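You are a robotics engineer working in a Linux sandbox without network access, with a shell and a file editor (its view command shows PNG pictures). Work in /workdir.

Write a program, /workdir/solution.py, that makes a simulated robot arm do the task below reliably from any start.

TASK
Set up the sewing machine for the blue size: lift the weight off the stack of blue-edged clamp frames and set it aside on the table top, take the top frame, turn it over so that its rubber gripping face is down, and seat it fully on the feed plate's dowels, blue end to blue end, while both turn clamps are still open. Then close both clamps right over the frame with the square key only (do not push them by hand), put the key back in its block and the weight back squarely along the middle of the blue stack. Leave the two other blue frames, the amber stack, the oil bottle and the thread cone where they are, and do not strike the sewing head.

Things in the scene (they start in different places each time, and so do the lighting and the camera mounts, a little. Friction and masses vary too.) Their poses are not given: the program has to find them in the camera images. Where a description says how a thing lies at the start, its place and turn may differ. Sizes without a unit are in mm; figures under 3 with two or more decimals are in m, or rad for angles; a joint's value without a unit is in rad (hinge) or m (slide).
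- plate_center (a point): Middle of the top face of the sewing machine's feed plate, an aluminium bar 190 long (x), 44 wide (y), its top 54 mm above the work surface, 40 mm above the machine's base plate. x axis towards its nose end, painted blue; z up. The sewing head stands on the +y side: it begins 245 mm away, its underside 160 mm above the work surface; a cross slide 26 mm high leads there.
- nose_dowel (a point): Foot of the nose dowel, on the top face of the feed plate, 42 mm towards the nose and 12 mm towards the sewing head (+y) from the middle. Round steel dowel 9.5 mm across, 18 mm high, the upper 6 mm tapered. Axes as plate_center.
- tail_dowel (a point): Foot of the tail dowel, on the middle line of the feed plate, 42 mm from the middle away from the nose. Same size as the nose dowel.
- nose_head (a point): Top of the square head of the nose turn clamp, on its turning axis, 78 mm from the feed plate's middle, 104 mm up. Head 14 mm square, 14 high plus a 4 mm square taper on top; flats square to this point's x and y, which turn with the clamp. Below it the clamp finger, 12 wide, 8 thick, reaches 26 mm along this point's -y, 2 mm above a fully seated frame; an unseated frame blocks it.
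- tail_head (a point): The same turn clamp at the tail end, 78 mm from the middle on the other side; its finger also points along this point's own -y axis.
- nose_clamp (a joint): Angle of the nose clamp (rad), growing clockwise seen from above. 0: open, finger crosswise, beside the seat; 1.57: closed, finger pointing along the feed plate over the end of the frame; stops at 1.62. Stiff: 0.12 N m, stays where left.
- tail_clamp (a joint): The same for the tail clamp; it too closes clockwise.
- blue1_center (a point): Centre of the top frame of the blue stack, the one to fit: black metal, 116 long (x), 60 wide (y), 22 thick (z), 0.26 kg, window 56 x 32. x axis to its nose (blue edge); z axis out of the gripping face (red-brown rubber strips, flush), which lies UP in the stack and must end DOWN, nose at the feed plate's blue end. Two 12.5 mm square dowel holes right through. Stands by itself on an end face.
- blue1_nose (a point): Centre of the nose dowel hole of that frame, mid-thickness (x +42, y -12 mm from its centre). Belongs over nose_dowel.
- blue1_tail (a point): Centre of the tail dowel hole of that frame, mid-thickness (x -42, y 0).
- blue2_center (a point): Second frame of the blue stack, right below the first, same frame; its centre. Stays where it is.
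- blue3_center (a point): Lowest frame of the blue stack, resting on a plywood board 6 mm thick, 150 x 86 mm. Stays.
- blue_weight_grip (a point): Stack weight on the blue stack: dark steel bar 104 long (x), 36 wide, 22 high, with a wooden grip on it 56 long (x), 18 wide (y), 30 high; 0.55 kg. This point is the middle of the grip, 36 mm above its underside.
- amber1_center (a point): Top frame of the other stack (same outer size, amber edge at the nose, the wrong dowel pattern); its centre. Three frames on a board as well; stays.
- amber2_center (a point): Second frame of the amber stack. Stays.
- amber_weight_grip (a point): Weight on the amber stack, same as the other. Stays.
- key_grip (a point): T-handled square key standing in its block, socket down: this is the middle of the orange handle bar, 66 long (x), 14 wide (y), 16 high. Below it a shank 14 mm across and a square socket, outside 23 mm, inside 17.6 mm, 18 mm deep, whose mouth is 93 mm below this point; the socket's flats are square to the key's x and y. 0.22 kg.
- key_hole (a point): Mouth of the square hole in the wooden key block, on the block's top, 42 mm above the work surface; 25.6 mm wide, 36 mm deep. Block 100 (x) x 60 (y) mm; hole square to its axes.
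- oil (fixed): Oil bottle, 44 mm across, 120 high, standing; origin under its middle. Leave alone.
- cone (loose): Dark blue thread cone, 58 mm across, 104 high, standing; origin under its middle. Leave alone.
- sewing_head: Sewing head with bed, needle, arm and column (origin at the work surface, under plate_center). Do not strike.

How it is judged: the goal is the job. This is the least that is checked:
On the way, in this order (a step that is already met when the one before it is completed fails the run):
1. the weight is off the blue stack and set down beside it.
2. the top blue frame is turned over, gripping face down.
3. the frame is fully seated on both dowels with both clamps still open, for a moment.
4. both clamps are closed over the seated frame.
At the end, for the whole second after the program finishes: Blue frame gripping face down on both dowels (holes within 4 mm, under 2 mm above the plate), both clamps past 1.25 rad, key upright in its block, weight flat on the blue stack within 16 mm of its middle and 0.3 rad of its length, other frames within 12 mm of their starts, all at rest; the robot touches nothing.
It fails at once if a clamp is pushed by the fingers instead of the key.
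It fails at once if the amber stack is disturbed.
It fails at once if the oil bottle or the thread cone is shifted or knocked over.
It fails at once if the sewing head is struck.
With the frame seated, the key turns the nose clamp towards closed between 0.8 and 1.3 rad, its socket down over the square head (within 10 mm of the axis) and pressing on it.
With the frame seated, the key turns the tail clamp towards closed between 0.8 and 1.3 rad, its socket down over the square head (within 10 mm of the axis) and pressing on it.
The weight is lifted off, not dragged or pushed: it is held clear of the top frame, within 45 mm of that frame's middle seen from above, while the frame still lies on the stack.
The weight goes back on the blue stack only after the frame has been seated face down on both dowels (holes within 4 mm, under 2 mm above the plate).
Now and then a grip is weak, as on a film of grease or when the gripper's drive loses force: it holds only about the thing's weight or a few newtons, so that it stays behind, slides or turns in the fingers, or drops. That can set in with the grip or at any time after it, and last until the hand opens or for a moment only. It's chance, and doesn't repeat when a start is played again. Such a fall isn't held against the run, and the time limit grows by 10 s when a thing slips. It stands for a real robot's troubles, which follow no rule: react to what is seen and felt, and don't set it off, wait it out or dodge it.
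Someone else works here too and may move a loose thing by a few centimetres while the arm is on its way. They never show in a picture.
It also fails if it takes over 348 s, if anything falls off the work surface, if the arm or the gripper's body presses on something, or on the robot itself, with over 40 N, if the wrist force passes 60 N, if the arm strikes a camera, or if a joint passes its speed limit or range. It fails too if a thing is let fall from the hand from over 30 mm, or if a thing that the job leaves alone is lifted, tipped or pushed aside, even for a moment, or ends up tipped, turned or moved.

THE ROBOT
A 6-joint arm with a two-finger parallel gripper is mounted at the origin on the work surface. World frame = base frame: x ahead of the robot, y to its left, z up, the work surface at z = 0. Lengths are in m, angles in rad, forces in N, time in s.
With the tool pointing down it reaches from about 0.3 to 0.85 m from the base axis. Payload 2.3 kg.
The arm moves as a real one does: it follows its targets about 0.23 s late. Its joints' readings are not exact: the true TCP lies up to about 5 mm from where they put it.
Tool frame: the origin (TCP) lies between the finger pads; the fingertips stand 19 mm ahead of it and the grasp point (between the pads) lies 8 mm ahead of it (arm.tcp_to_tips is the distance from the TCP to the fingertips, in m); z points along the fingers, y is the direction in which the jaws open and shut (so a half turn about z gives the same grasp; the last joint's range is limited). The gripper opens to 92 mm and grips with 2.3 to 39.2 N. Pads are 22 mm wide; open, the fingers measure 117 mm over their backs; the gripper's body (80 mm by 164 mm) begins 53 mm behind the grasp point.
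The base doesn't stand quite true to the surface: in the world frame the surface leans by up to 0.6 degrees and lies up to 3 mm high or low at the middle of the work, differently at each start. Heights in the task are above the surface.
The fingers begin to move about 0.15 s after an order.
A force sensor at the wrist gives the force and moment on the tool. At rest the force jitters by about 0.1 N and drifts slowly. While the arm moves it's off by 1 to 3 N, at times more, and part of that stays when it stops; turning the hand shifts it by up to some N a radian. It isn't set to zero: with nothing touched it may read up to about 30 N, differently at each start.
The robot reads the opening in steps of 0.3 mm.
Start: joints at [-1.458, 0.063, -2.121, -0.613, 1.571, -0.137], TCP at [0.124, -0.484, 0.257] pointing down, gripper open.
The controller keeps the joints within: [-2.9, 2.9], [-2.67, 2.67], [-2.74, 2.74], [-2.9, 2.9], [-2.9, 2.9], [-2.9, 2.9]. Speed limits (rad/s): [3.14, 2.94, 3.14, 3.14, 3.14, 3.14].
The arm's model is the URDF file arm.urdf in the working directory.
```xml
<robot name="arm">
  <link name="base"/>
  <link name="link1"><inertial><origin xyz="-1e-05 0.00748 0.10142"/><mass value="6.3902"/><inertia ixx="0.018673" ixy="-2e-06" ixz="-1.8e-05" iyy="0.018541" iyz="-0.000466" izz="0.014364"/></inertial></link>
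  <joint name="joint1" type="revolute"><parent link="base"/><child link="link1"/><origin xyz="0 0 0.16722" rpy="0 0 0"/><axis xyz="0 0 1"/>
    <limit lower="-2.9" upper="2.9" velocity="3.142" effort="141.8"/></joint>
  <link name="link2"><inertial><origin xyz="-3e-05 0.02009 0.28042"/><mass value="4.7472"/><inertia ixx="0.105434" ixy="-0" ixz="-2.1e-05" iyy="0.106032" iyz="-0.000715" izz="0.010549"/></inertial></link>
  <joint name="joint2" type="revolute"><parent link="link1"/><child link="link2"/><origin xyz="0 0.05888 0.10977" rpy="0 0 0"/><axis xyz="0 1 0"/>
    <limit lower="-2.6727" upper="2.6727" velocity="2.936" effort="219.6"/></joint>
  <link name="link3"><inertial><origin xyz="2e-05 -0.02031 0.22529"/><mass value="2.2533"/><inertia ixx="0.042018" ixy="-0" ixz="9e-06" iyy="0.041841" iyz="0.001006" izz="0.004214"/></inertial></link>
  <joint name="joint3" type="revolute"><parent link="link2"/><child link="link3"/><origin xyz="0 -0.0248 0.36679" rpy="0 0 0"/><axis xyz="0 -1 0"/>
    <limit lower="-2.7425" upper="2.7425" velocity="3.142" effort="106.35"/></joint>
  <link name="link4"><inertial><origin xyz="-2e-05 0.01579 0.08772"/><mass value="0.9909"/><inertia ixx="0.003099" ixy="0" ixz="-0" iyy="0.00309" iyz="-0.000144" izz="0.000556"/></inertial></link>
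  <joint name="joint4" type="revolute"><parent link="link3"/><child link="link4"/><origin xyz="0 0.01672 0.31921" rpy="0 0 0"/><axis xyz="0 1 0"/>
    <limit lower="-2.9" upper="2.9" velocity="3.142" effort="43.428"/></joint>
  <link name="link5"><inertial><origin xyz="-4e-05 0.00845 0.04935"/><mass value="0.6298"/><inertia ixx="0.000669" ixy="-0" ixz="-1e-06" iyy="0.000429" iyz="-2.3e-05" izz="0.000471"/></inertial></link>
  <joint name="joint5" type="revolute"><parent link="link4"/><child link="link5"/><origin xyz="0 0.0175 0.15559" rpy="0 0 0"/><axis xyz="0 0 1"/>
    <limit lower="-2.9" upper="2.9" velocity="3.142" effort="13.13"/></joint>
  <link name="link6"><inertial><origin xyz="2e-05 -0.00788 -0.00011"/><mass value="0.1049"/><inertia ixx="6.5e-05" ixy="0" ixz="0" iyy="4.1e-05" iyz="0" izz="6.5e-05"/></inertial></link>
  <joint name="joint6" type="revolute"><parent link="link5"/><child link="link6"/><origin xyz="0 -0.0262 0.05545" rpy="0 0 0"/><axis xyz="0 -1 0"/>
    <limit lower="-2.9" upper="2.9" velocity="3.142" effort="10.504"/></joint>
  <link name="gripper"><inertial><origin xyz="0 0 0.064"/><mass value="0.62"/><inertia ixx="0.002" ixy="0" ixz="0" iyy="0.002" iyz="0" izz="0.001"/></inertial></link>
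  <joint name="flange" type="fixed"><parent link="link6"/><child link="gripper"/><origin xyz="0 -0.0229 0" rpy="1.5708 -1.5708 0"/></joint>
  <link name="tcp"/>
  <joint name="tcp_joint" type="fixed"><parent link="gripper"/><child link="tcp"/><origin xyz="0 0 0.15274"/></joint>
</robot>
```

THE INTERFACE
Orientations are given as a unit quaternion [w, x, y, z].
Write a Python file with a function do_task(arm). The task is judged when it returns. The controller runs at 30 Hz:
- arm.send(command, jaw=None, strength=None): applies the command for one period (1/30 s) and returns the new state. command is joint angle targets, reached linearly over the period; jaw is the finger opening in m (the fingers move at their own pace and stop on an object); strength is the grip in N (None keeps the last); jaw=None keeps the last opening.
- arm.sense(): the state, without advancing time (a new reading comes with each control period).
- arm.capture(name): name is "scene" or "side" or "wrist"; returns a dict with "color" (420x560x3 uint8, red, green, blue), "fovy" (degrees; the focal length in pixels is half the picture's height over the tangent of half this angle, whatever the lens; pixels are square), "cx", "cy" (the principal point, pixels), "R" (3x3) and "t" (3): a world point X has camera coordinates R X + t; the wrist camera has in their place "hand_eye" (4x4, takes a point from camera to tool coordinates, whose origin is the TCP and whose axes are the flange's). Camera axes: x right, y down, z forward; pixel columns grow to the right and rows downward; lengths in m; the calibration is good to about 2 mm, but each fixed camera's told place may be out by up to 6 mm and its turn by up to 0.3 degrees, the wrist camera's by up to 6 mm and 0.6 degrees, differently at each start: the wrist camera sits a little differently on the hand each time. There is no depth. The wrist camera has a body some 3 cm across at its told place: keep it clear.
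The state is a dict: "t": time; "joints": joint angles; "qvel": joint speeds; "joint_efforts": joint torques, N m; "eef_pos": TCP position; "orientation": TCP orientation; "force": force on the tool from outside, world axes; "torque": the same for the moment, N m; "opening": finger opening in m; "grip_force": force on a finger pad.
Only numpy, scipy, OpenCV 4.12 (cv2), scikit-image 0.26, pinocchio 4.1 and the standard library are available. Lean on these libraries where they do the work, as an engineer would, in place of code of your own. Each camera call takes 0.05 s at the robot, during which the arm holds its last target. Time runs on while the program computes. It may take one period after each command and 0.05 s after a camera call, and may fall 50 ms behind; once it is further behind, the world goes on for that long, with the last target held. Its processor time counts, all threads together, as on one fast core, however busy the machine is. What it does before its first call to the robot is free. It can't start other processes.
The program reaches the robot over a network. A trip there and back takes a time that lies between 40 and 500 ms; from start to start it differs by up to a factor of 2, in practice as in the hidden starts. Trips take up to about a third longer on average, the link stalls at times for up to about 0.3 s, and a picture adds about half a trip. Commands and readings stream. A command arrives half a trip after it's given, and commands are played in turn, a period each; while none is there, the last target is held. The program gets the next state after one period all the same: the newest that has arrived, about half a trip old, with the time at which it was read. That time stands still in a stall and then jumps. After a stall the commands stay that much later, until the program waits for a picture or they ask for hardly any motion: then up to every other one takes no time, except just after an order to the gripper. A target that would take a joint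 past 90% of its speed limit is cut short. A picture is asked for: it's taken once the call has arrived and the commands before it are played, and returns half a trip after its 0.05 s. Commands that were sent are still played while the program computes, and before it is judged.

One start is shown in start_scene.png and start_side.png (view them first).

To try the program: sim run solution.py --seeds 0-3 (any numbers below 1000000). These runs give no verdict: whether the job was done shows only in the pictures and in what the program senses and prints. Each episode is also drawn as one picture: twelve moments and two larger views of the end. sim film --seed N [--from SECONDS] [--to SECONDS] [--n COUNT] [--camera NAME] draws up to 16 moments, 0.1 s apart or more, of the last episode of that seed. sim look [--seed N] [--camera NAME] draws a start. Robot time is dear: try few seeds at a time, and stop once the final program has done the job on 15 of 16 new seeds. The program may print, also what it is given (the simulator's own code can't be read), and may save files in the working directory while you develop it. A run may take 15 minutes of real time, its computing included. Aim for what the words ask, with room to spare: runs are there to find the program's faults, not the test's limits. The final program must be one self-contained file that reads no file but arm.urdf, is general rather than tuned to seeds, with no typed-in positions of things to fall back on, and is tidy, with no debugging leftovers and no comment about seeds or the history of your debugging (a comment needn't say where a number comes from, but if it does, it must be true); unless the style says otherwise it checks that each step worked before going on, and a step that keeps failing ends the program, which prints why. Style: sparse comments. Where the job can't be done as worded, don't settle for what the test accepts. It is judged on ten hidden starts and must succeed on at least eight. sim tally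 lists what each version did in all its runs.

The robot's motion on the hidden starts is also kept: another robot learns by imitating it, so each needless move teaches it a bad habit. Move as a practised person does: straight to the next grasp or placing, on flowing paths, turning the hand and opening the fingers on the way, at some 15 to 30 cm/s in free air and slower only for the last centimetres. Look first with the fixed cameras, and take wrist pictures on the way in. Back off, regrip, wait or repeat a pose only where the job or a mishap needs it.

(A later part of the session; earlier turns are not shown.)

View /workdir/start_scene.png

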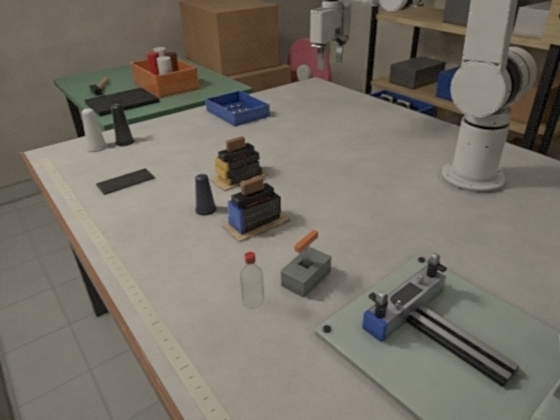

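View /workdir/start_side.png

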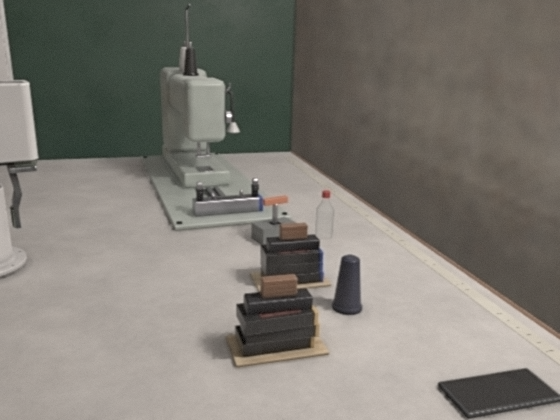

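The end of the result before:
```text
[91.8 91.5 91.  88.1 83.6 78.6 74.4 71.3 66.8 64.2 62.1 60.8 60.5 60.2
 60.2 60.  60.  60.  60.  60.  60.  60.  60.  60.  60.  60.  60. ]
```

```bash
cd /workdir; cat > src/f_job.py <<'E'


# ---------------------------------------------------------------- grasps

Grasp = namedtuple("Grasp", "tool width")
RESTING = planar(0, 0, 0.1 * MM, 0.001)
GRIP_FORCE = 18.0
ROOM = 28 * MM
FACE_DOWN = rigid((0, 0, 11 * MM), np.pi * EX)
NOSE_UP = rigid((0, 0, 58 * MM), -np.pi / 2 * EY)
UPRIGHT_WEIGHT, UPRIGHT_KEY = rigid((0, 0, 36 * MM)), rigid((0, 0, 93 * MM))
KEY_IN_HOLE, KEY_ON_HEAD = rigid((0, 0, 57 * MM)), rigid((0, 0, 125 * MM))
WEIGHT_ON_FRAME = rigid((0, 0, 47 * MM))
CLOSED = 1.55
KEY_PLAY = np.arcsin(17.6 / 14 / np.sqrt(2)) - np.pi / 4


def grasps(point, jaws, approach, width):
    """The two tool poses, in a thing's frame, that pinch it at a point (mm) from a direction."""
    out = []
    for y in (jaws, -jaws):
        T = rigid(np.array(point) * MM - GRASP_AHEAD * approach)
        T[:3, :3] = np.c_[np.cross(y, approach), y, approach]
        out.append(Grasp(T, width * MM))
    return out


def leaning(down, towards, degrees):
    """The direction in which a hand points that leans from over a face towards one end."""
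    return np.cos(np.radians(degrees)) * down - np.sin(np.radians(degrees)) * towards


def frame_grasps(down, degrees):
    """Across the frame's middle, the fingertips stopping 3 mm short of the far face."""
    a = np.radians(abs(degrees))
    return grasps(-down * (11 * (np.cos(a) + np.sin(a)) - 8), EY, leaning(down, EX, degrees), 60)


SEAT_GRASPS = [frame_grasps(EZ, d) for d in (0, 20, -20, 28)]
STAND_GRASPS = [frame_grasps(down, d) for d in (22, 35, 50) for down in (-EZ, EZ)] + [
    grasps((30, 0, 0), EY, leaning(down, EX, d), 60) for d in (90, 60) for down in (EZ, -EZ)] + [
    grasps((0, 22 * side, 0), EZ, leaning(-side * EY, EX, d), 22) for d in (25, 40) for side in (1, -1)]
LAY_GRASPS = [frame_grasps(EZ, d) for d in (0, -20, -40, 20, 40)] + [frame_grasps(-EZ, -30)]
WEIGHT_GRASPS = [grasps((0, 0, 2), EY, -EZ, 18)]
WEIGHT_RIGHTING = [grasps((0, 3 * side, 5), EX, leaning(-side * EY, EZ, 40), 56) for side in (1, -1)]
KEY_GRASPS = [grasps((0, 0, 0), EY, -EZ, 14)]
KEY_RIGHTING = [grasps((0, 8 * side, -42), EX, leaning(-side * EY, EZ, d), 14) for d in (22, 35) for side in (1, -1)]


def lean(T):
    return np.arccos(np.clip(-T[2, 2], -1, 1))


def backed_off(T, distance):
    return T @ rigid(-distance * EZ)


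def raised(T, height):
    return shifted(T, height * EZ)


# ---------------------------------------------------------------- the job

class Job:
    def __init__(self, arm):
        self.world = World()
        self.robot = Robot(arm, self.world)
        self.plate, self.block = Thing("feed plate", PLATE), Thing("key block", BLOCK)
        self.clamps = [Thing("tail clamp", CLAMP, 2 * MM), Thing("nose clamp", CLAMP, 2 * MM)]
        self.frame, self.pile = Thing("frame", FRAME), Thing("blue stack", FRAME)
        self.weight, self.key = Thing("weight", WEIGHT), Thing("key", KEY)
        self.exit = []
        self.missing = None

    def pose(self, thing):
        return self.world.pose(thing, self.robot.q)

    # -- seeing

    def survey(self):
        world, robot = self.world, self.robot
        scene, side, wrist = (robot.picture(name) for name in ("scene", "side", "wrist"))
        robot.camera_spot = wrist.mount[:3, 3]
        if world.calibrate_wrist(wrist) < 0.6:
            raise Failure("the wrist camera does not show the fingers")

        def found(name, shape, colour, mark, height):
            poses = world.find([scene], shape, colour, np.array(mark) * MM, [rigid(height * MM * EZ)])
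            if not poses or poses[0][1] < 0.4:
                raise Failure(f"the {name} is not to be seen")
            return [T for T, _ in poses]

        rough = planar(12 * MM, 0.15) + RESTING
        world.put(self.plate, found("feed plate", PLATE, "blue", (93, 0, -15), 54)[0], rough)
        for clamp, x, yaw in zip(self.clamps, (-78, 78), (np.pi, 0)):
            world.put(clamp, level(x * MM * EX, yaw), planar(0.1 * MM, 0.2) + RESTING, self.plate)
        for view in (scene, side):
            world.measure(view, self.plate)

        first, *others = found("frame stack", STACK, "warm", (0, 0, 111), 0)
        stacks = [first] + [T for T in others if norm((T - first)[:3, 3]) > 0.08][:1]
        ends = [(T @ level((0, 0, 0), yaw), k) for k, T in enumerate(stacks) for yaw in (0, np.pi)]
        blue, k = max(ends, key=lambda end: sum(self.blueness(v, raised(end[0], z * MM))
                                                for v in (scene, side) for z in (17, 39, 61)))
        for T in stacks[:k] + stacks[k + 1:]:
            world.put(Thing("amber stack", STACK, 8 * MM), T, RESTING)
        world.put(self.pile, raised(blue, 39 * MM), rough)
        world.put(Thing("board", UNDER_FRAME), np.eye(4), RESTING, self.pile)
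        world.put(self.frame, raised(blue, 61 * MM), rough)
        world.put(self.weight, raised(blue, 108 * MM), rough)

        key = found("key", KEY, "warm", (0, 0, 0), 99)
        key = next((T for T in key if all(norm((T - s)[:2, 3]) > 0.08 for s in stacks)), key[0])
        world.put(self.key, key, rough)
        world.put(self.block, key @ inv(KEY_IN_HOLE), rough)
        self.track(scene, self.block, planar(8 * MM, 0.4))
        world.put(self.key, self.pose(self.block) @ KEY_IN_HOLE, rough)
        world.put(Thing("thread cone", CONE, 20 * MM), found("thread cone", CONE, "dark", (0, 0, 50), 0)[0], RESTING)
        world.put(Thing("oil bottle", BOTTLE, 15 * MM), found("oil bottle", BOTTLE, "red", (0, 0, 114), 0)[0], RESTING)
        world.put(Thing("sewing head", SEWING_HEAD), np.eye(4), RESTING, self.plate)
        self.world.put(Thing("arm", ARM_COLUMN), np.eye(4), RESTING)

    def blueness(self, view, T):
        """How blue the nose of a frame at T looks, weighted by how much of it faces the camera."""
        M = inv(self.world.camera(view)) @ T
        nose = FRAME.colours == "blue"
        X = carry(M, FRAME.spots[nose])
        area = np.maximum(-(FRAME.spot_faces[nose] @ M[:3, :3].T * X).sum(1), 0) / norm(X, axis=1)
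        red, green, blue = sample(view.image, view.project(X)[None])[0].T
        return ((blue - (red + green) / 2) * area).mean()

    def track(self, view, thing, spread):
        """Finds a resting thing near where it is thought to be. Returns whether it was seen."""
        world, before = self.world, self.pose(thing)
        guess, _ = world.search([view], thing.shape, before, spread, [thing], count=120)
        world.loosen(thing, planar(1.5 * MM + norm((guess - before)[:2, 3]), 0.02 + norm(offset(before, guess)[3:]))
                     + planar(0, 0, *spread[[2, 3]] * (spread[3] > 0)))
        return world.measure(view, thing, guess) >= 0.45

    def track_machine(self, view):
        world = self.world
        guess, _ = world.search([view], PLATE, self.pose(self.plate), planar(8 * MM, 0.03, 4 * MM), [self.plate],
                                rounds=4, count=80)
        seen = world.measure(view, self.plate, guess, 0.4) >= 0.4
        return seen

    def track_clamp(self, view, clamp, spread):
        world = self.world
        guess, _ = world.search([view], CLAMP, self.pose(clamp), planar(0.5 * MM, spread), [clamp], rounds=3, count=40)
        world.loosen(clamp, planar(0, spread / 2))
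        return world.measure(view, clamp, guess, 0.4, (3, 2, 2)) >= 0.4

    def track_held(self, view):
        """Finds how the thing sits in the fingers now."""
        world, thing = self.world, self.robot.held
        tool, before = world.tool(view.q), world.pose(thing, view.q)
        for slide, turn in ((14 * MM, 0.35), (35 * MM, 1.5)):
            guess, _ = world.search([view], thing.shape, before, [slide, 0, slide, 0, turn, 0], [thing], tool[:3, :3],
                                    count=100 if turn < 1 else 500)
            change = offset(before, guess)
            if norm(change[:3]) > 3 * MM or norm(change[3:]) > 0.08:
                world.loosen(thing, np.array([5 * MM, 0, 5 * MM, 0, 0.1, 0]))
            if world.measure(view, thing, guess, 0.5) >= 0.5:
                return
        raise Mishap(f"the {thing.name} is not to be made out in the fingers")

    # -- what has been done

    def near(self, thing, T, distance, angle):
        v = offset(T, self.pose(thing))
        return thing is not self.robot.held and norm(v[:3]) < distance and norm(v[3:]) < angle

    def stands_at(self, thing, T, distance, height):
        """Whether a thing stands upright at T, however turned."""
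        M = inv(T) @ self.pose(thing)
        return thing is not self.robot.held and norm(M[:2, 3]) < distance and abs(M[2, 3]) < height and M[2, 2] > 0.98

    def seat(self):
        return self.pose(self.plate) @ FACE_DOWN

    def seated(self):
        return self.near(self.frame, self.seat(), 4 * MM, 0.07)

    def angle(self, clamp):
        T = self.world.local(clamp)
        return wrap(heading(T[:3, 3]) - heading(T[:3, 0]))

    def key_home(self):
        return self.stands_at(self.key, self.pose(self.block) @ KEY_IN_HOLE, 12 * MM, 6 * MM)

    def weight_home(self):
        T = self.pose(self.pile) @ WEIGHT_ON_FRAME
        aligned = abs(wrap(heading(self.pose(self.weight)[:3, 0]) - heading(T[:3, 0]), np.pi)) < 0.15
        return aligned and self.stands_at(self.weight, T, 8 * MM, 5 * MM)

    def weight_aside(self):
        apart = norm((self.pose(self.weight) - self.pose(self.pile))[:2, 3])
        return self.weight is not self.robot.held and apart > 0.085

    # -- choosing grasps and places

    def reachable(self, thing, T, grasp):
        """Joint angles for a grasp on the thing at T, if the hand can get there and away."""
        tool = T @ grasp.tool
        if lean(tool) > np.radians(76) or abs(tool[2, 1]) > 0.5:
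            return None
        opening = min(grasp.width + ROOM, WIDE_OPEN)
        q = self.robot.fits(tool, opening, [thing])
        return q if q is not None and self.robot.fits(backed_off(tool, 60 * MM), opening, [thing]) is not None else None

    def choose(self, thing, options, goals, then=None):
        """The first kind of grasp that works, with the goal that takes the least motion."""
        robot = self.robot

        def effort(a, b):
            return norm((a - b) / JOINT_SPEED)

        for pair in options:
            plans = []
            for grasp in pair:
                q = self.reachable(thing, self.pose(thing), grasp)
                for goal in goals if q is not None else ():
                    end = robot.solve(goal @ grasp.tool) if lean(goal @ grasp.tool) < np.radians(76) else None
                    if end is not None:
                        plans.append((effort(robot.q, q) + effort(q, end) + 0.2 * abs(end[5]), grasp, goal))
            for _, grasp, goal in sorted(plans, key=lambda plan: plan[0]):
                if self.reachable(thing, goal, grasp) is not None and (then is None or then(goal)):
                    return grasp, goal
        return None

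    def spots(self, thing, rest, yaws, room):
        """Poses on free table in front of the arm; yaws count from the direction away from the base."""
        others = [t for t in self.world.things if t is not thing]
        corners = [(inv(self.pose(t)), t.shape.solids) for t in others]
        poses = []
        for radius in (0.35, 0.39, 0.43):
            for bearing in np.arange(-1.2, 0.5, 0.12):
                place = radius * np.array([np.cos(bearing), np.sin(bearing), 0])
                gaps = [norm(np.maximum(np.maximum(boxes[:, 0] - p, p - boxes[:, 1]), 0)[:, :2], axis=1).min()
                        for T, boxes in corners for p in [carry(T, place)] if abs(T[2, 2]) > 0.9]
                gaps += [norm(self.pose(t)[:2, 3] - place[:2]) - 0.03 for t in others]
                if min(gaps) > room:
                    poses += [level(place, bearing + yaw) @ rest for yaw in yaws]
        return poses

    def plan_standing(self):
        def can_go_on(T):
            return any(self.reachable(self.frame, T, g) is not None and self.reachable(self.frame, self.seat(), g)
                       is not None for g in SEAT_GRASPS[1])

        return self.choose(self.frame, STAND_GRASPS, self.spots(self.frame, NOSE_UP, (np.pi / 2, -np.pi / 2), 0.11),
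                           can_go_on)

    # -- handling

    def travel(self, goal, jaw=None):
        leave, self.exit = self.exit, []
        self.robot.travel(goal, leave, jaw)

    def pick(self, thing, plan, lift, also=None):
        """Goes to a thing, looks, and takes it with the grasp that plan() gives. Returns the planned goal."""
        robot, world = self.robot, self.world
        for _ in range(4):
            chosen = plan()
            if chosen is None:
                raise Mishap(f"there is no way to take the {thing.name}")
            grasp, goal = chosen
            expected = self.pose(thing) @ grasp.tool
            self.travel(backed_off(expected, 65 * MM), min(grasp.width + ROOM, WIDE_OPEN))
            view = robot.look()
            if also:
                also(view)
            level_lying = np.abs(self.pose(thing)[2, :3]).max() > 0.9995
            if not self.track(view, thing, planar(45 * MM, 0.45, 4 * MM) if level_lying else planar(0.015, 0.3, 0.01, 0.2)):
                self.missing = thing
                raise Mishap(f"the {thing.name} is not where it was")
            tool = self.pose(thing) @ grasp.tool
            change = offset(expected, tool)
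            if norm(change[:3]) < 30 * MM and norm(change[3:]) < 0.4 and robot.fits(tool, robot.jaw, [thing]) is not None:
                break
        else:
            raise Mishap(f"the {thing.name} does not stay in place")
        self.exit = [-50 * MM * tool[:3, 2]]
        if robot.move([(backed_off(tool, 38 * MM), NEAR_SPEED), (tool, 0.1)], robot.feeling(10)):
            raise Mishap(f"the fingers met something on the way to the {thing.name}")
        if not robot.close(grasp.width, GRIP_FORCE):
            robot.open(min(grasp.width + ROOM, WIDE_OPEN))
            raise Mishap(f"the fingers did not close on the {thing.name}")
        robot.held, robot.width = thing, grasp.width
        sits = inv(grasp.tool) @ nudge(offset(tool, world.tool(robot.state["joints"])) * 0)
        world.put(thing, sits, np.array([0.5 * MM, 0.15 * MM, 0.7 * MM, 0.003, 0.008, 0.003]), HAND)
        self.exit = [lift * EZ]
        return goal

    def holding_at(self, T):
        """The tool pose that has the held thing at T."""
        return T @ inv(self.world.local(self.robot.held))

    def lower(self, goal, entry, speed=0.04):
        """Brings the held thing in line at a height above its goal, then down until it rests.
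        Returns how far above the goal it did."""
        robot, tool = self.robot, self.holding_at(goal)
        blocked, touched = robot.feeling(9), robot.feeling(4, EZ)
        stops = [(raised(tool, entry), NEAR_SPEED), (raised(tool, 0.8 * MM), speed)]
        above = (robot.tool - tool)[2, 3]
        if norm((robot.tool - tool)[:2, 3]) > 5 * MM and above > entry + 15 * MM:
            stops.insert(0, (raised(tool, max(above - 5 * MM, entry + 15 * MM)), NEAR_SPEED))
        if not robot.move(stops, blocked):
            robot.move([(raised(tool, -7 * MM), CREEP_SPEED)], touched)
        robot.send(robot.q)
        return (robot.tool - tool)[2, 3]

    def release(self, T, spread=planar(1 * MM, 0.02)):
        robot, thing = self.robot, self.robot.held
        robot.open(min(robot.width + ROOM, WIDE_OPEN))
        self.world.put(thing, T, spread + RESTING)
        self.exit = [-45 * MM * robot.tool[:3, 2]]

    def set_down(self, goal, look=True):
        """Puts the held thing down on the table."""
        robot = self.robot
        self.travel(raised(self.holding_at(goal), 30 * MM if look else 40 * MM))
        if look:
            self.track_held(robot.look())
        gap = self.lower(goal, 8 * MM, 0.03)
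        self.release(goal)

    # -- the steps

    def park_weight(self):
        weight = self.weight

        def plan():
            standing = self.plan_standing()
            spots = self.spots(weight, UPRIGHT_WEIGHT, (0, np.pi), 0.1)
            if standing:
                spots = [T for T in spots if norm((T - standing[1])[:2, 3]) > 0.24] or spots
            return self.choose(weight, WEIGHT_GRASPS, spots)

        goal = self.pick(weight, plan, 35 * MM, lambda view: self.track(view, self.frame, planar(15 * MM, 0.35, 4 * MM)))
        self.world.put(self.pile, raised(self.pose(self.frame), -22 * MM), planar(5 * MM, 0.15) + RESTING)
        self.set_down(goal, look=False)

    def stand_frame(self):
        self.set_down(self.pick(self.frame, self.plan_standing, 45 * MM))

    def plan_seating(self):
        return self.choose(self.frame, SEAT_GRASPS, [self.seat()])

    def seat_frame(self):
        robot = self.robot
        if not robot.held:
            self.pick(self.frame, self.plan_seating, 40 * MM)
        aside = -55 * MM * self.pose(self.plate)[:3, 1]
        self.travel(shifted(self.holding_at(self.seat()), aside + 62 * MM * EZ))
        view = robot.look()
        self.track_held(view)
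        if not self.track_machine(view):
            raise Mishap("the feed plate is not to be made out")
        for clamp in self.clamps:
            self.track_clamp(view, clamp, 0.35)
        gap = self.lower(self.seat(), 24 * MM)
        if abs(gap) > 4 * MM:
            self.exit = [50 * MM * EZ]
            raise Mishap(f"the frame stopped {gap / MM:.0f} mm above its seat")
        self.release(self.seat())

    def take_key(self):
        self.pick(self.key, lambda: self.choose(self.key, KEY_GRASPS, [self.pose(self.key)]), 60 * MM,
                  lambda view: self.track(view, self.block, planar(45 * MM, 0.4, 4 * MM)))

    def peering(self, T, height):
        """A tool pose short of having the key over T, from which the handle does not hide T."""
        tool = raised(self.holding_at(T), height)
        way = (self.robot.tool - tool)[:3, 3] @ tool[:3, :3]
        bearing = np.sign(way[1]) * max(abs(heading(way)), 1.75)
        return shifted(tool, 38 * MM * tool[:3, :2] @ [np.cos(bearing), np.sin(bearing)])

    def close_clamp(self, clamp):
        robot, world = self.robot, self.world

        def over_head(yaw):
            return self.pose(clamp) @ KEY_ON_HEAD @ level((0, 0, 0), yaw)

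        def sweep():
            return CLOSED - self.angle(clamp) + KEY_PLAY

        starts = [(yaw, robot.solve(self.holding_at(over_head(yaw)))) for yaw in np.arange(4) * np.pi / 2]
        starts = [(abs(q[5] - robot.q[5]) + abs(q[5] + sweep()), yaw) for yaw, q in starts
                  if q is not None and abs(q[5] + sweep()) < 2.5]
        yaw = min(starts)[1]
        self.travel(self.peering(over_head(yaw), 42 * MM))
        view = robot.look()
        self.track_held(view)
        self.track_machine(view)
        if not self.track_clamp(view, clamp, 0.35):
            raise Mishap(f"the {clamp.name} is not to be made out")
        gap = self.lower(over_head(yaw), 23 * MM)
        self.exit = [40 * MM * EZ]
        if abs(gap) > 6 * MM:
            raise Mishap(f"the key stopped {gap / MM:.0f} mm short on the {clamp.name}")

        def turned(angle):
            return raised(self.holding_at(over_head(yaw - angle)), gap)

        turn = robot.curve(robot.q, [turned(a) for a in np.linspace(0, sweep(), 13)[1:]], 1)
        back = robot.curve(turn.end, [turned(sweep() - a) for a in (0.1, 0.2)], 1, 0.15)
        turn.cruise = max(turn.cruise, sweep() / 1.1)
        robot.run(blend(robot.q, [turn]))
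        robot.run(blend(robot.q, [back]))
        T = world.local(clamp)
        world.put(clamp, level(T[:3, 3], heading(T[:3, 3]) - CLOSED), planar(0.1 * MM, 0.1) + RESTING, self.plate)

    def return_key(self):
        robot = self.robot

        def in_hole(yaw):
            return self.pose(self.block) @ KEY_IN_HOLE @ level((0, 0, 0), yaw)

        ends = [(yaw, robot.solve(self.holding_at(in_hole(yaw)))) for yaw in (0, np.pi)]
        yaw = min((abs(q[5] - robot.q[5]) + abs(q[5]), yaw) for yaw, q in ends if q is not None)[1]
        self.travel(self.peering(in_hole(yaw), 62 * MM))
        view = robot.look()
        self.track_held(view)
        if not self.track(view, self.block, planar(45 * MM, 0.4, 4 * MM)):
            raise Mishap("the key block is not where it was")
        gap = self.lower(in_hole(yaw), 42 * MM, 0.05)
        if abs(gap) > 8 * MM:
            self.exit = [50 * MM * EZ]
            raise Mishap(f"the key stopped {gap / MM:.0f} mm short in its block")
        self.release(in_hole(yaw))

    def return_weight(self):
        robot, weight = self.robot, self.weight

        def on_pile(yaw):
            return self.pose(self.pile) @ WEIGHT_ON_FRAME @ level((0, 0, 0), yaw)

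        if not robot.held:
            self.pick(weight, lambda: self.choose(weight, WEIGHT_GRASPS, [on_pile(0), on_pile(np.pi)]), 50 * MM)
        ends = [(yaw, robot.solve(self.holding_at(on_pile(yaw)))) for yaw in (0, np.pi)]
        yaw = min((abs(q[5] - robot.q[5]), yaw) for yaw, q in ends if q is not None)[1]
        self.travel(self.peering(on_pile(yaw), 40 * MM))
        view = robot.look()
        self.track_held(view)
        if not self.track(view, self.pile, planar(15 * MM, 0.35, 4 * MM)):
            raise Mishap("the blue stack is not to be made out")
        gap = self.lower(on_pile(yaw), 8 * MM, 0.03)
        self.release(on_pile(yaw))

    def next_step(self):
        held = self.robot.held
        if not self.seated():
            if not self.weight_aside():
                return self.park_weight,
            return (self.seat_frame if held or self.plan_seating() else self.stand_frame),
        for clamp in self.clamps:
            if self.angle(clamp) < 1.38:
                return (self.close_clamp, clamp) if held else (self.take_key,)
        if not self.key_home():
            return self.return_key,
        if not self.weight_home():
            return self.return_weight,
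        return None

    def run(self):
        self.survey()
        while step := self.next_step():
            step[0](*step[1:])
        self.travel(raised(self.robot.tool, 70 * MM))
        self.robot.look()


def do_task(arm):
    try:
        Job(arm).run()
    except (Failure, Mishap) as reason:
        print(f"Stopped: {reason}")
E
sed -i 's/^from collections import deque/from collections import deque, namedtuple/' src/a_geom.py
cat > dev/harness.py <<'E'


# ---- development harness
import pickle, time, functools, copy
np.set_printoptions(precision=1,suppress=True,linewidth=200)
_real_do=do_task
class _D: pass
def _show(T): return np.r_[T[:3,3]*1000,Rotation.from_matrix(T[:3,:3]).as_euler('xyz',True)].round(1)
def _dump(x):
    pickle.dump(x,_D.f);_D.f.flush()
def _snap(w):
    return dict(x=w.x.copy(),P=w.P.copy(),things=[(t.name,t.anchor,t.slot,t.parent if not isinstance(t.parent,Thing) else t.parent.name) for t in w.things])
def _t(): return f"{_D.job.robot.state['t']:5.1f}"
class _Proxy:
    def __init__(s,a): s.a=a;s.buf=[];s.tcp_to_tips=a.tcp_to_tips
    def sense(s): return s.a.sense()
    def send(s,c,j=None,st=None):
        if _D.fault: j,st=_D.fault(j,st)
        r=s.a.send(c,j,st);s.buf.append((np.array(c),j,r))
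        if len(s.buf)>=10:_dump(('log',s.buf));s.buf=[]
        return r
    def capture(s,n):
        r=s.a.capture(n);_D.shot=r;return r
def _wrap(cls,name,after=None,before=None):
    f=getattr(cls,name)
    @functools.wraps(f)
    def g(self,*a,**k):
        c=before(self,*a,**k) if before else None;t=time.process_time()
        try:r=f(self,*a,**k)
        except Mishap as e:
            if not hasattr(e,'told'):e.told=1;print(_t(),'!!',name,e)
            raise
        if after:after(self,r,c,time.process_time()-t,*a,**k)
        return r
    setattr(cls,name,g)
def _pic(self,r,c,dt,name):
    _D.n+=1;r.n=_D.n;_dump(('view',_D.n,name,_D.shot,r.q,r.opening,self.state['t'],_snap(self.world)))
def _mb(self,view,thing,*a,**k): return inv(self.camera(view))@self.pose(thing,view.q)
def _ma(self,r,c,dt,view,thing,*a,**k):
    M=inv(self.camera(view))@self.pose(thing,view.q);_dump(('fit',view.n,thing.name,r,_snap(self)))
    if VERBOSE or r<.55:print(f'      v{view.n} {view.name} {thing.name} {r:.2f} inn',_show(inv(c)@M))
def _step(n):
    def b(self,*a,**k):_D.step=n;_dump(('step',n,self.robot.state['t']));(print(_t(),n) if VERBOSE else _D.steps.append(f'{n}@{_t().strip()}'))
    return b
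def do_task(arm):
    _D.n=0;_D.fault=None;_D.steps=[];_D.gaps=[];_D.step=None
    tmp=f'/workdir/runs/tmp{os.getpid()}_{time.time_ns()}.pkl';_D.f=open(tmp,'wb')
    _wrap(Robot,'picture',_pic);_wrap(World,'measure',_ma,_mb)
    for n in STEPS:
        if hasattr(Job,n):_wrap(Job,n,before=_step(n))
    def low(s,r,c,dt,*a,**k):
        _D.gaps.append(round(float(r)*1000,1))
        if VERBOSE:print(_t(),'   gap',round(r*1000,1))
    _wrap(Job,'lower',low)
    if VERBOSE:_wrap(Job,'choose',lambda s,r,c,dt,*a,**k:print('      choose',a[0].name,round(dt,2),r and _show(r[1])))
    init=Job.__init__
    def i2(s,a):
        init(s,a);_D.job=s
    Job.__init__=i2
    def sv(s,r,c,dt):
        tag=str(int(abs(_D.shot0['t'][0])*1e5));os.replace(tmp,f'/workdir/runs/{tag}.pkl');print('run',tag,'survey cpu',round(dt,2))
        if VERBOSE:print({t.name:_show(s.pose(t))[[0,1,5]].tolist() for t in s.world.things})
    _wrap(Job,'survey',sv)
    p=_Proxy(arm);cap=p.capture
    def c2(n):
        r=cap(n)
        if not hasattr(_D,'shot0'):_D.shot0=r
        return r
    p.capture=c2
    if 'make_fault' in globals():_D.fault=make_fault()
    try:_real_do(p)
    finally:
        _dump(('log',p.buf));print(' '.join(_D.steps));print('gaps',_D.gaps,'angles',[round(float(_D.job.angle(c)),2) for c in _D.job.clamps])
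    for n in('scene','side'):_D.job.robot.picture(n)
STEPS='park_weight stand_frame seat_frame take_key close_clamp return_key return_weight recover right put_aside inspect'.split()
E
mkdir -p runs; cat > dev/mk.sh <<'E'
cd /workdir; cat src/*.py > solution.py; (cat solution.py dev/harness.py; echo "VERBOSE=${1:-1}"; [ -n "$2" ] && cat $2) > trial.py
E
cat > dev/off.py <<'E'
from lib import *
for f in sorted(glob.glob('data/g*')):
    d=pickle.load(open(f,'rb'))
    class A:
        def sense(s):return d['state']
        def capture(s,n):return d[n]
    j=Job(A());t=time.process_time();j.survey();print(f,round(time.process_time()-t,2),j.world.x[18:24]*1000)
    print({t.name:show(j.pose(t))[[0,1,5]].round().tolist() for t in j.world.things if t.parent is None and t.name not in('weight','frame','arm','key')})
    t=time.process_time();g,T=j.plan_standing();print('stand',round(time.process_time()-t,2),show(T),j.robot.solve(j.pose(j.frame)@g.tool),j.robot.solve(T@g.tool))
    j.world.put(j.frame,T,RESTING);g,S=j.plan_seating();print('seat',j.robot.solve(T@g.tool),j.robot.solve(S@g.tool))
E
python dev/off.py
```

```text
data/g0_17972.pkl 1.27 [-1.033 -4.405 -1.922 -2.08  -3.165 -6.007]
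{'feed plate': [528.0, 243.0, -5.0], 'amber stack': [548.0, -148.0, -23.0], 'blue stack': [506.0, -356.0, -10.0], 'key block': [600.0, 31.0, 160.0], 'thread cone': [708.0, -302.0, 4.0], 'oil bottle': [758.0, 98.0, 9.0]}
Traceback (most recent call last):
  File "/workdir/dev/off.py", line 9, in <module>
    t=time.process_time();g,T=j.plan_standing();print('stand',round(time.process_time()-t,2),show(T),j.robot.solve(j.pose(j.frame)@g.tool),j.robot.solve(T@g.tool))
                          ^^^
TypeError: cannot unpack non-iterable NoneType object
```

```bash
cd /workdir; python - <<'E'
p='src/f_job.py';s=open(p).read()
s=s.replace('''            standing = self.plan_standing()
            spots = self.spots(weight, UPRIGHT_WEIGHT, (0, np.pi), 0.1)
            if standing:
                spots = [T for T in spots if norm((T - standing[1])[:2, 3]) > 0.24] or spots
            return self.choose(weight, WEIGHT_GRASPS, spots)
''','''            spots = self.spots(weight, UPRIGHT_WEIGHT, (0, np.pi), 0.09)
            out_of_the_way = [T for T in spots if norm((T - self.pose(self.plate))[:2, 3]) > TURNING_ROOM]
            return self.choose(weight, WEIGHT_GRASPS, out_of_the_way or spots)
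''').replace("CLOSED = 1.55","CLOSED = 1.55\nTURNING_ROOM = 0.56")
open(p,'w').write(s)
p='dev/off.py';s=open(p).read()
s=s.replace("    t=time.process_time();g,T=j.plan_st","    sp=[T for T in j.spots(j.weight,UPRIGHT_WEIGHT,(0,np.pi),.09) if norm((T-j.pose(j.plate))[:2,3])>.56];g,T=j.choose(j.weight,WEIGHT_GRASPS,sp);print('park',show(T));j.world.put(j.weight,T,RESTING);j.robot.q=j.robot.solve(T@g.tool)\n    t=time.process_time();g,T=j.plan_st")
open(p,'w').write(s)
E
python dev/off.py
```

```text
data/g0_17972.pkl 1.34 [-1.033 -4.405 -1.922 -2.08  -3.165 -6.007]
{'feed plate': [528.0, 243.0, -5.0], 'amber stack': [548.0, -148.0, -23.0], 'blue stack': [506.0, -356.0, -10.0], 'key block': [600.0, 31.0, 160.0], 'thread cone': [708.0, -302.0, 4.0], 'oil bottle': [758.0, 98.0, 9.0]}
park [ 323.3 -283.5   36.     0.     0.   -41.3]
stand 0.18 [387.2 -46.7  58.   83.1 -90.    0. ] [-0.664  0.753 -1.547 -0.386  1.394 -0.461] [-0.752  0.503 -2.192 -0.152  2.416 -2.67 ]
seat [ 0.204  0.599 -2.326 -0.637  0.473 -0.796] [ 0.27   0.651 -1.735 -0.486  1.69  -2.81 ]
data/g1_18648.pkl 1.13 [ 3.417 -2.603  0.218 -0.173  1.405  2.093]
{'feed plate': [569.0, 212.0, 5.0], 'amber stack': [536.0, -214.0, 178.0], 'blue stack': [467.0, -374.0, 5.0], 'key block': [684.0, 49.0, 167.0], 'thread cone': [725.0, -291.0, 27.0], 'oil bottle': [810.0, 18.0, 80.0]}
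park [ 287.  -320.2   36.     0.     0.   -48.1]
stand 0.17 [387.2 -46.7  58.   83.1 -90.    0. ] [-0.696  0.706 -1.701 -0.555  1.303 -0.74 ] [-0.751  0.505 -2.193 -0.157  2.415 -2.666]
seat [ 0.205  0.601 -2.323 -0.631  0.472  2.348] [ 0.228  0.714 -1.599 -0.394  1.617  0.128]
data/g2_18702.pkl 1.14 [-1.101 -0.331  2.491  0.636  3.341  0.97 ]
{'feed plate': [462.0, 212.0, 1.0], 'amber stack': [588.0, -160.0, -165.0], 'blue stack': [478.0, -414.0, -22.0], 'key block': [620.0, -11.0, -158.0], 'thread cone': [704.0, -293.0, 1.0], 'oil bottle': [736.0, 97.0, 145.0]}
park [ 287.  -320.2   36.     0.     0.   -48.1]
stand 0.11 [426.9 -51.5  58.   83.1 -90.    0. ] [-0.774  0.784 -1.473 -0.33   1.426 -0.372] [-0.702  0.561 -2.092 -0.144  2.458 -2.626]
seat [ 0.177  0.65  -2.226 -0.629  0.455  2.3  ] [ 0.26   0.521 -1.988 -0.6    1.656  0.233]
data/g3_18804.pkl 0.96 [-2.929 -3.735  0.762 -0.64   5.17   4.513]
{'feed plate': [579.0, 224.0, -5.0], 'amber stack': [622.0, -150.0, -31.0], 'blue stack': [457.0, -368.0, 14.0], 'key block': [650.0, 32.0, 161.0], 'thread cone': [739.0, -303.0, 26.0], 'oil bottle': [792.0, 13.0, -10.0]}
park [ 246.6 -352.3   36.     0.     0.   -55. ]
stand 0.15 [426.9 -51.5  58.   83.1 -90.    0. ] [-0.688  0.682 -1.79  -0.664  1.268 -0.892] [-0.702  0.558 -2.092 -0.14   2.458 -2.626]
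seat [ 0.177  0.646 -2.226 -0.627  0.455  2.299] [ 0.223  0.73  -1.569 -0.395  1.676  0.29 ]
data/g4_24652.pkl 1.16 [-0.489  2.276 -4.164  0.069  0.915  4.722]
{'feed plate': [561.0, 230.0, -5.0], 'amber stack': [545.0, -217.0, 180.0], 'blue stack': [537.0, -368.0, -15.0], 'key block': [597.0, -2.0, -155.0], 'thread cone': [733.0, -323.0, 25.0], 'oil bottle': [747.0, 91.0, 50.0]}
park [ 323.3 -283.5   36.     0.     0.   -41.3]
stand 0.16 [390.  -0.  58.  90. -90.   0.] [-0.66   0.825 -1.382 -0.276  1.426 -0.369] [-0.632  0.498 -2.19  -0.144  2.416 -2.669]
seat [ 0.324  0.591 -2.326 -0.629  0.473  2.344] [ 0.238  0.699 -1.628 -0.421  1.68   0.3  ]
data/g5_25307.pkl 0.95 [-1.943  4.192 -1.258 -3.151 -0.642 -4.605]
{'feed plate': [581.0, 241.0, -2.0], 'amber stack': [500.0, -346.0, -166.0], 'blue stack': [546.0, -179.0, -10.0], 'key block': [694.0, 56.0, 160.0], 'thread cone': [722.0, -257.0, 28.0], 'oil bottle': [792.0, 11.0, 162.0]}
park [ 323.3 -283.5   36.     0.     0.   -41.3]
stand 0.08 [426.9  51.5  58.   96.9 -90.    0. ] [-0.406  0.668 -1.688 -0.408  1.487 -0.21 ] [-0.462  0.558 -2.091 -0.139  2.457 -2.624]
seat [ 0.417  0.645 -2.225 -0.623  0.456  2.299] [ 0.251  0.75  -1.527 -0.369  1.668  0.268]
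data/g6_25474.pkl 0.97 [-2.366 -1.375  4.034  0.246  1.455  2.84 ]
{'feed plate': [492.0, 247.0, -1.0], 'amber stack': [551.0, -382.0, -146.0], 'blue stack': [637.0, -192.0, 3.0], 'key block': [683.0, -40.0, -164.0], 'thread cone': [719.0, -299.0, 24.0], 'oil bottle': [830.0, 4.0, 67.0]}
park [ 287.  -320.2   36.     0.     0.   -48.1]
<sys>:0: UserWarning: Gimbal lock detected. Setting third angle to zero since it is not possible to uniquely determine all angles.
Traceback (most recent call last):
  File "/workdir/dev/off.py", line 10, in <module>
    t=time.process_time();g,T=j.plan_standing();print('stand',round(time.process_time()-t,2),show(T),j.robot.solve(j.pose(j.frame)@g.tool),j.robot.solve(T@g.tool))
                          ^^^
TypeError: cannot unpack non-iterable NoneType object
```

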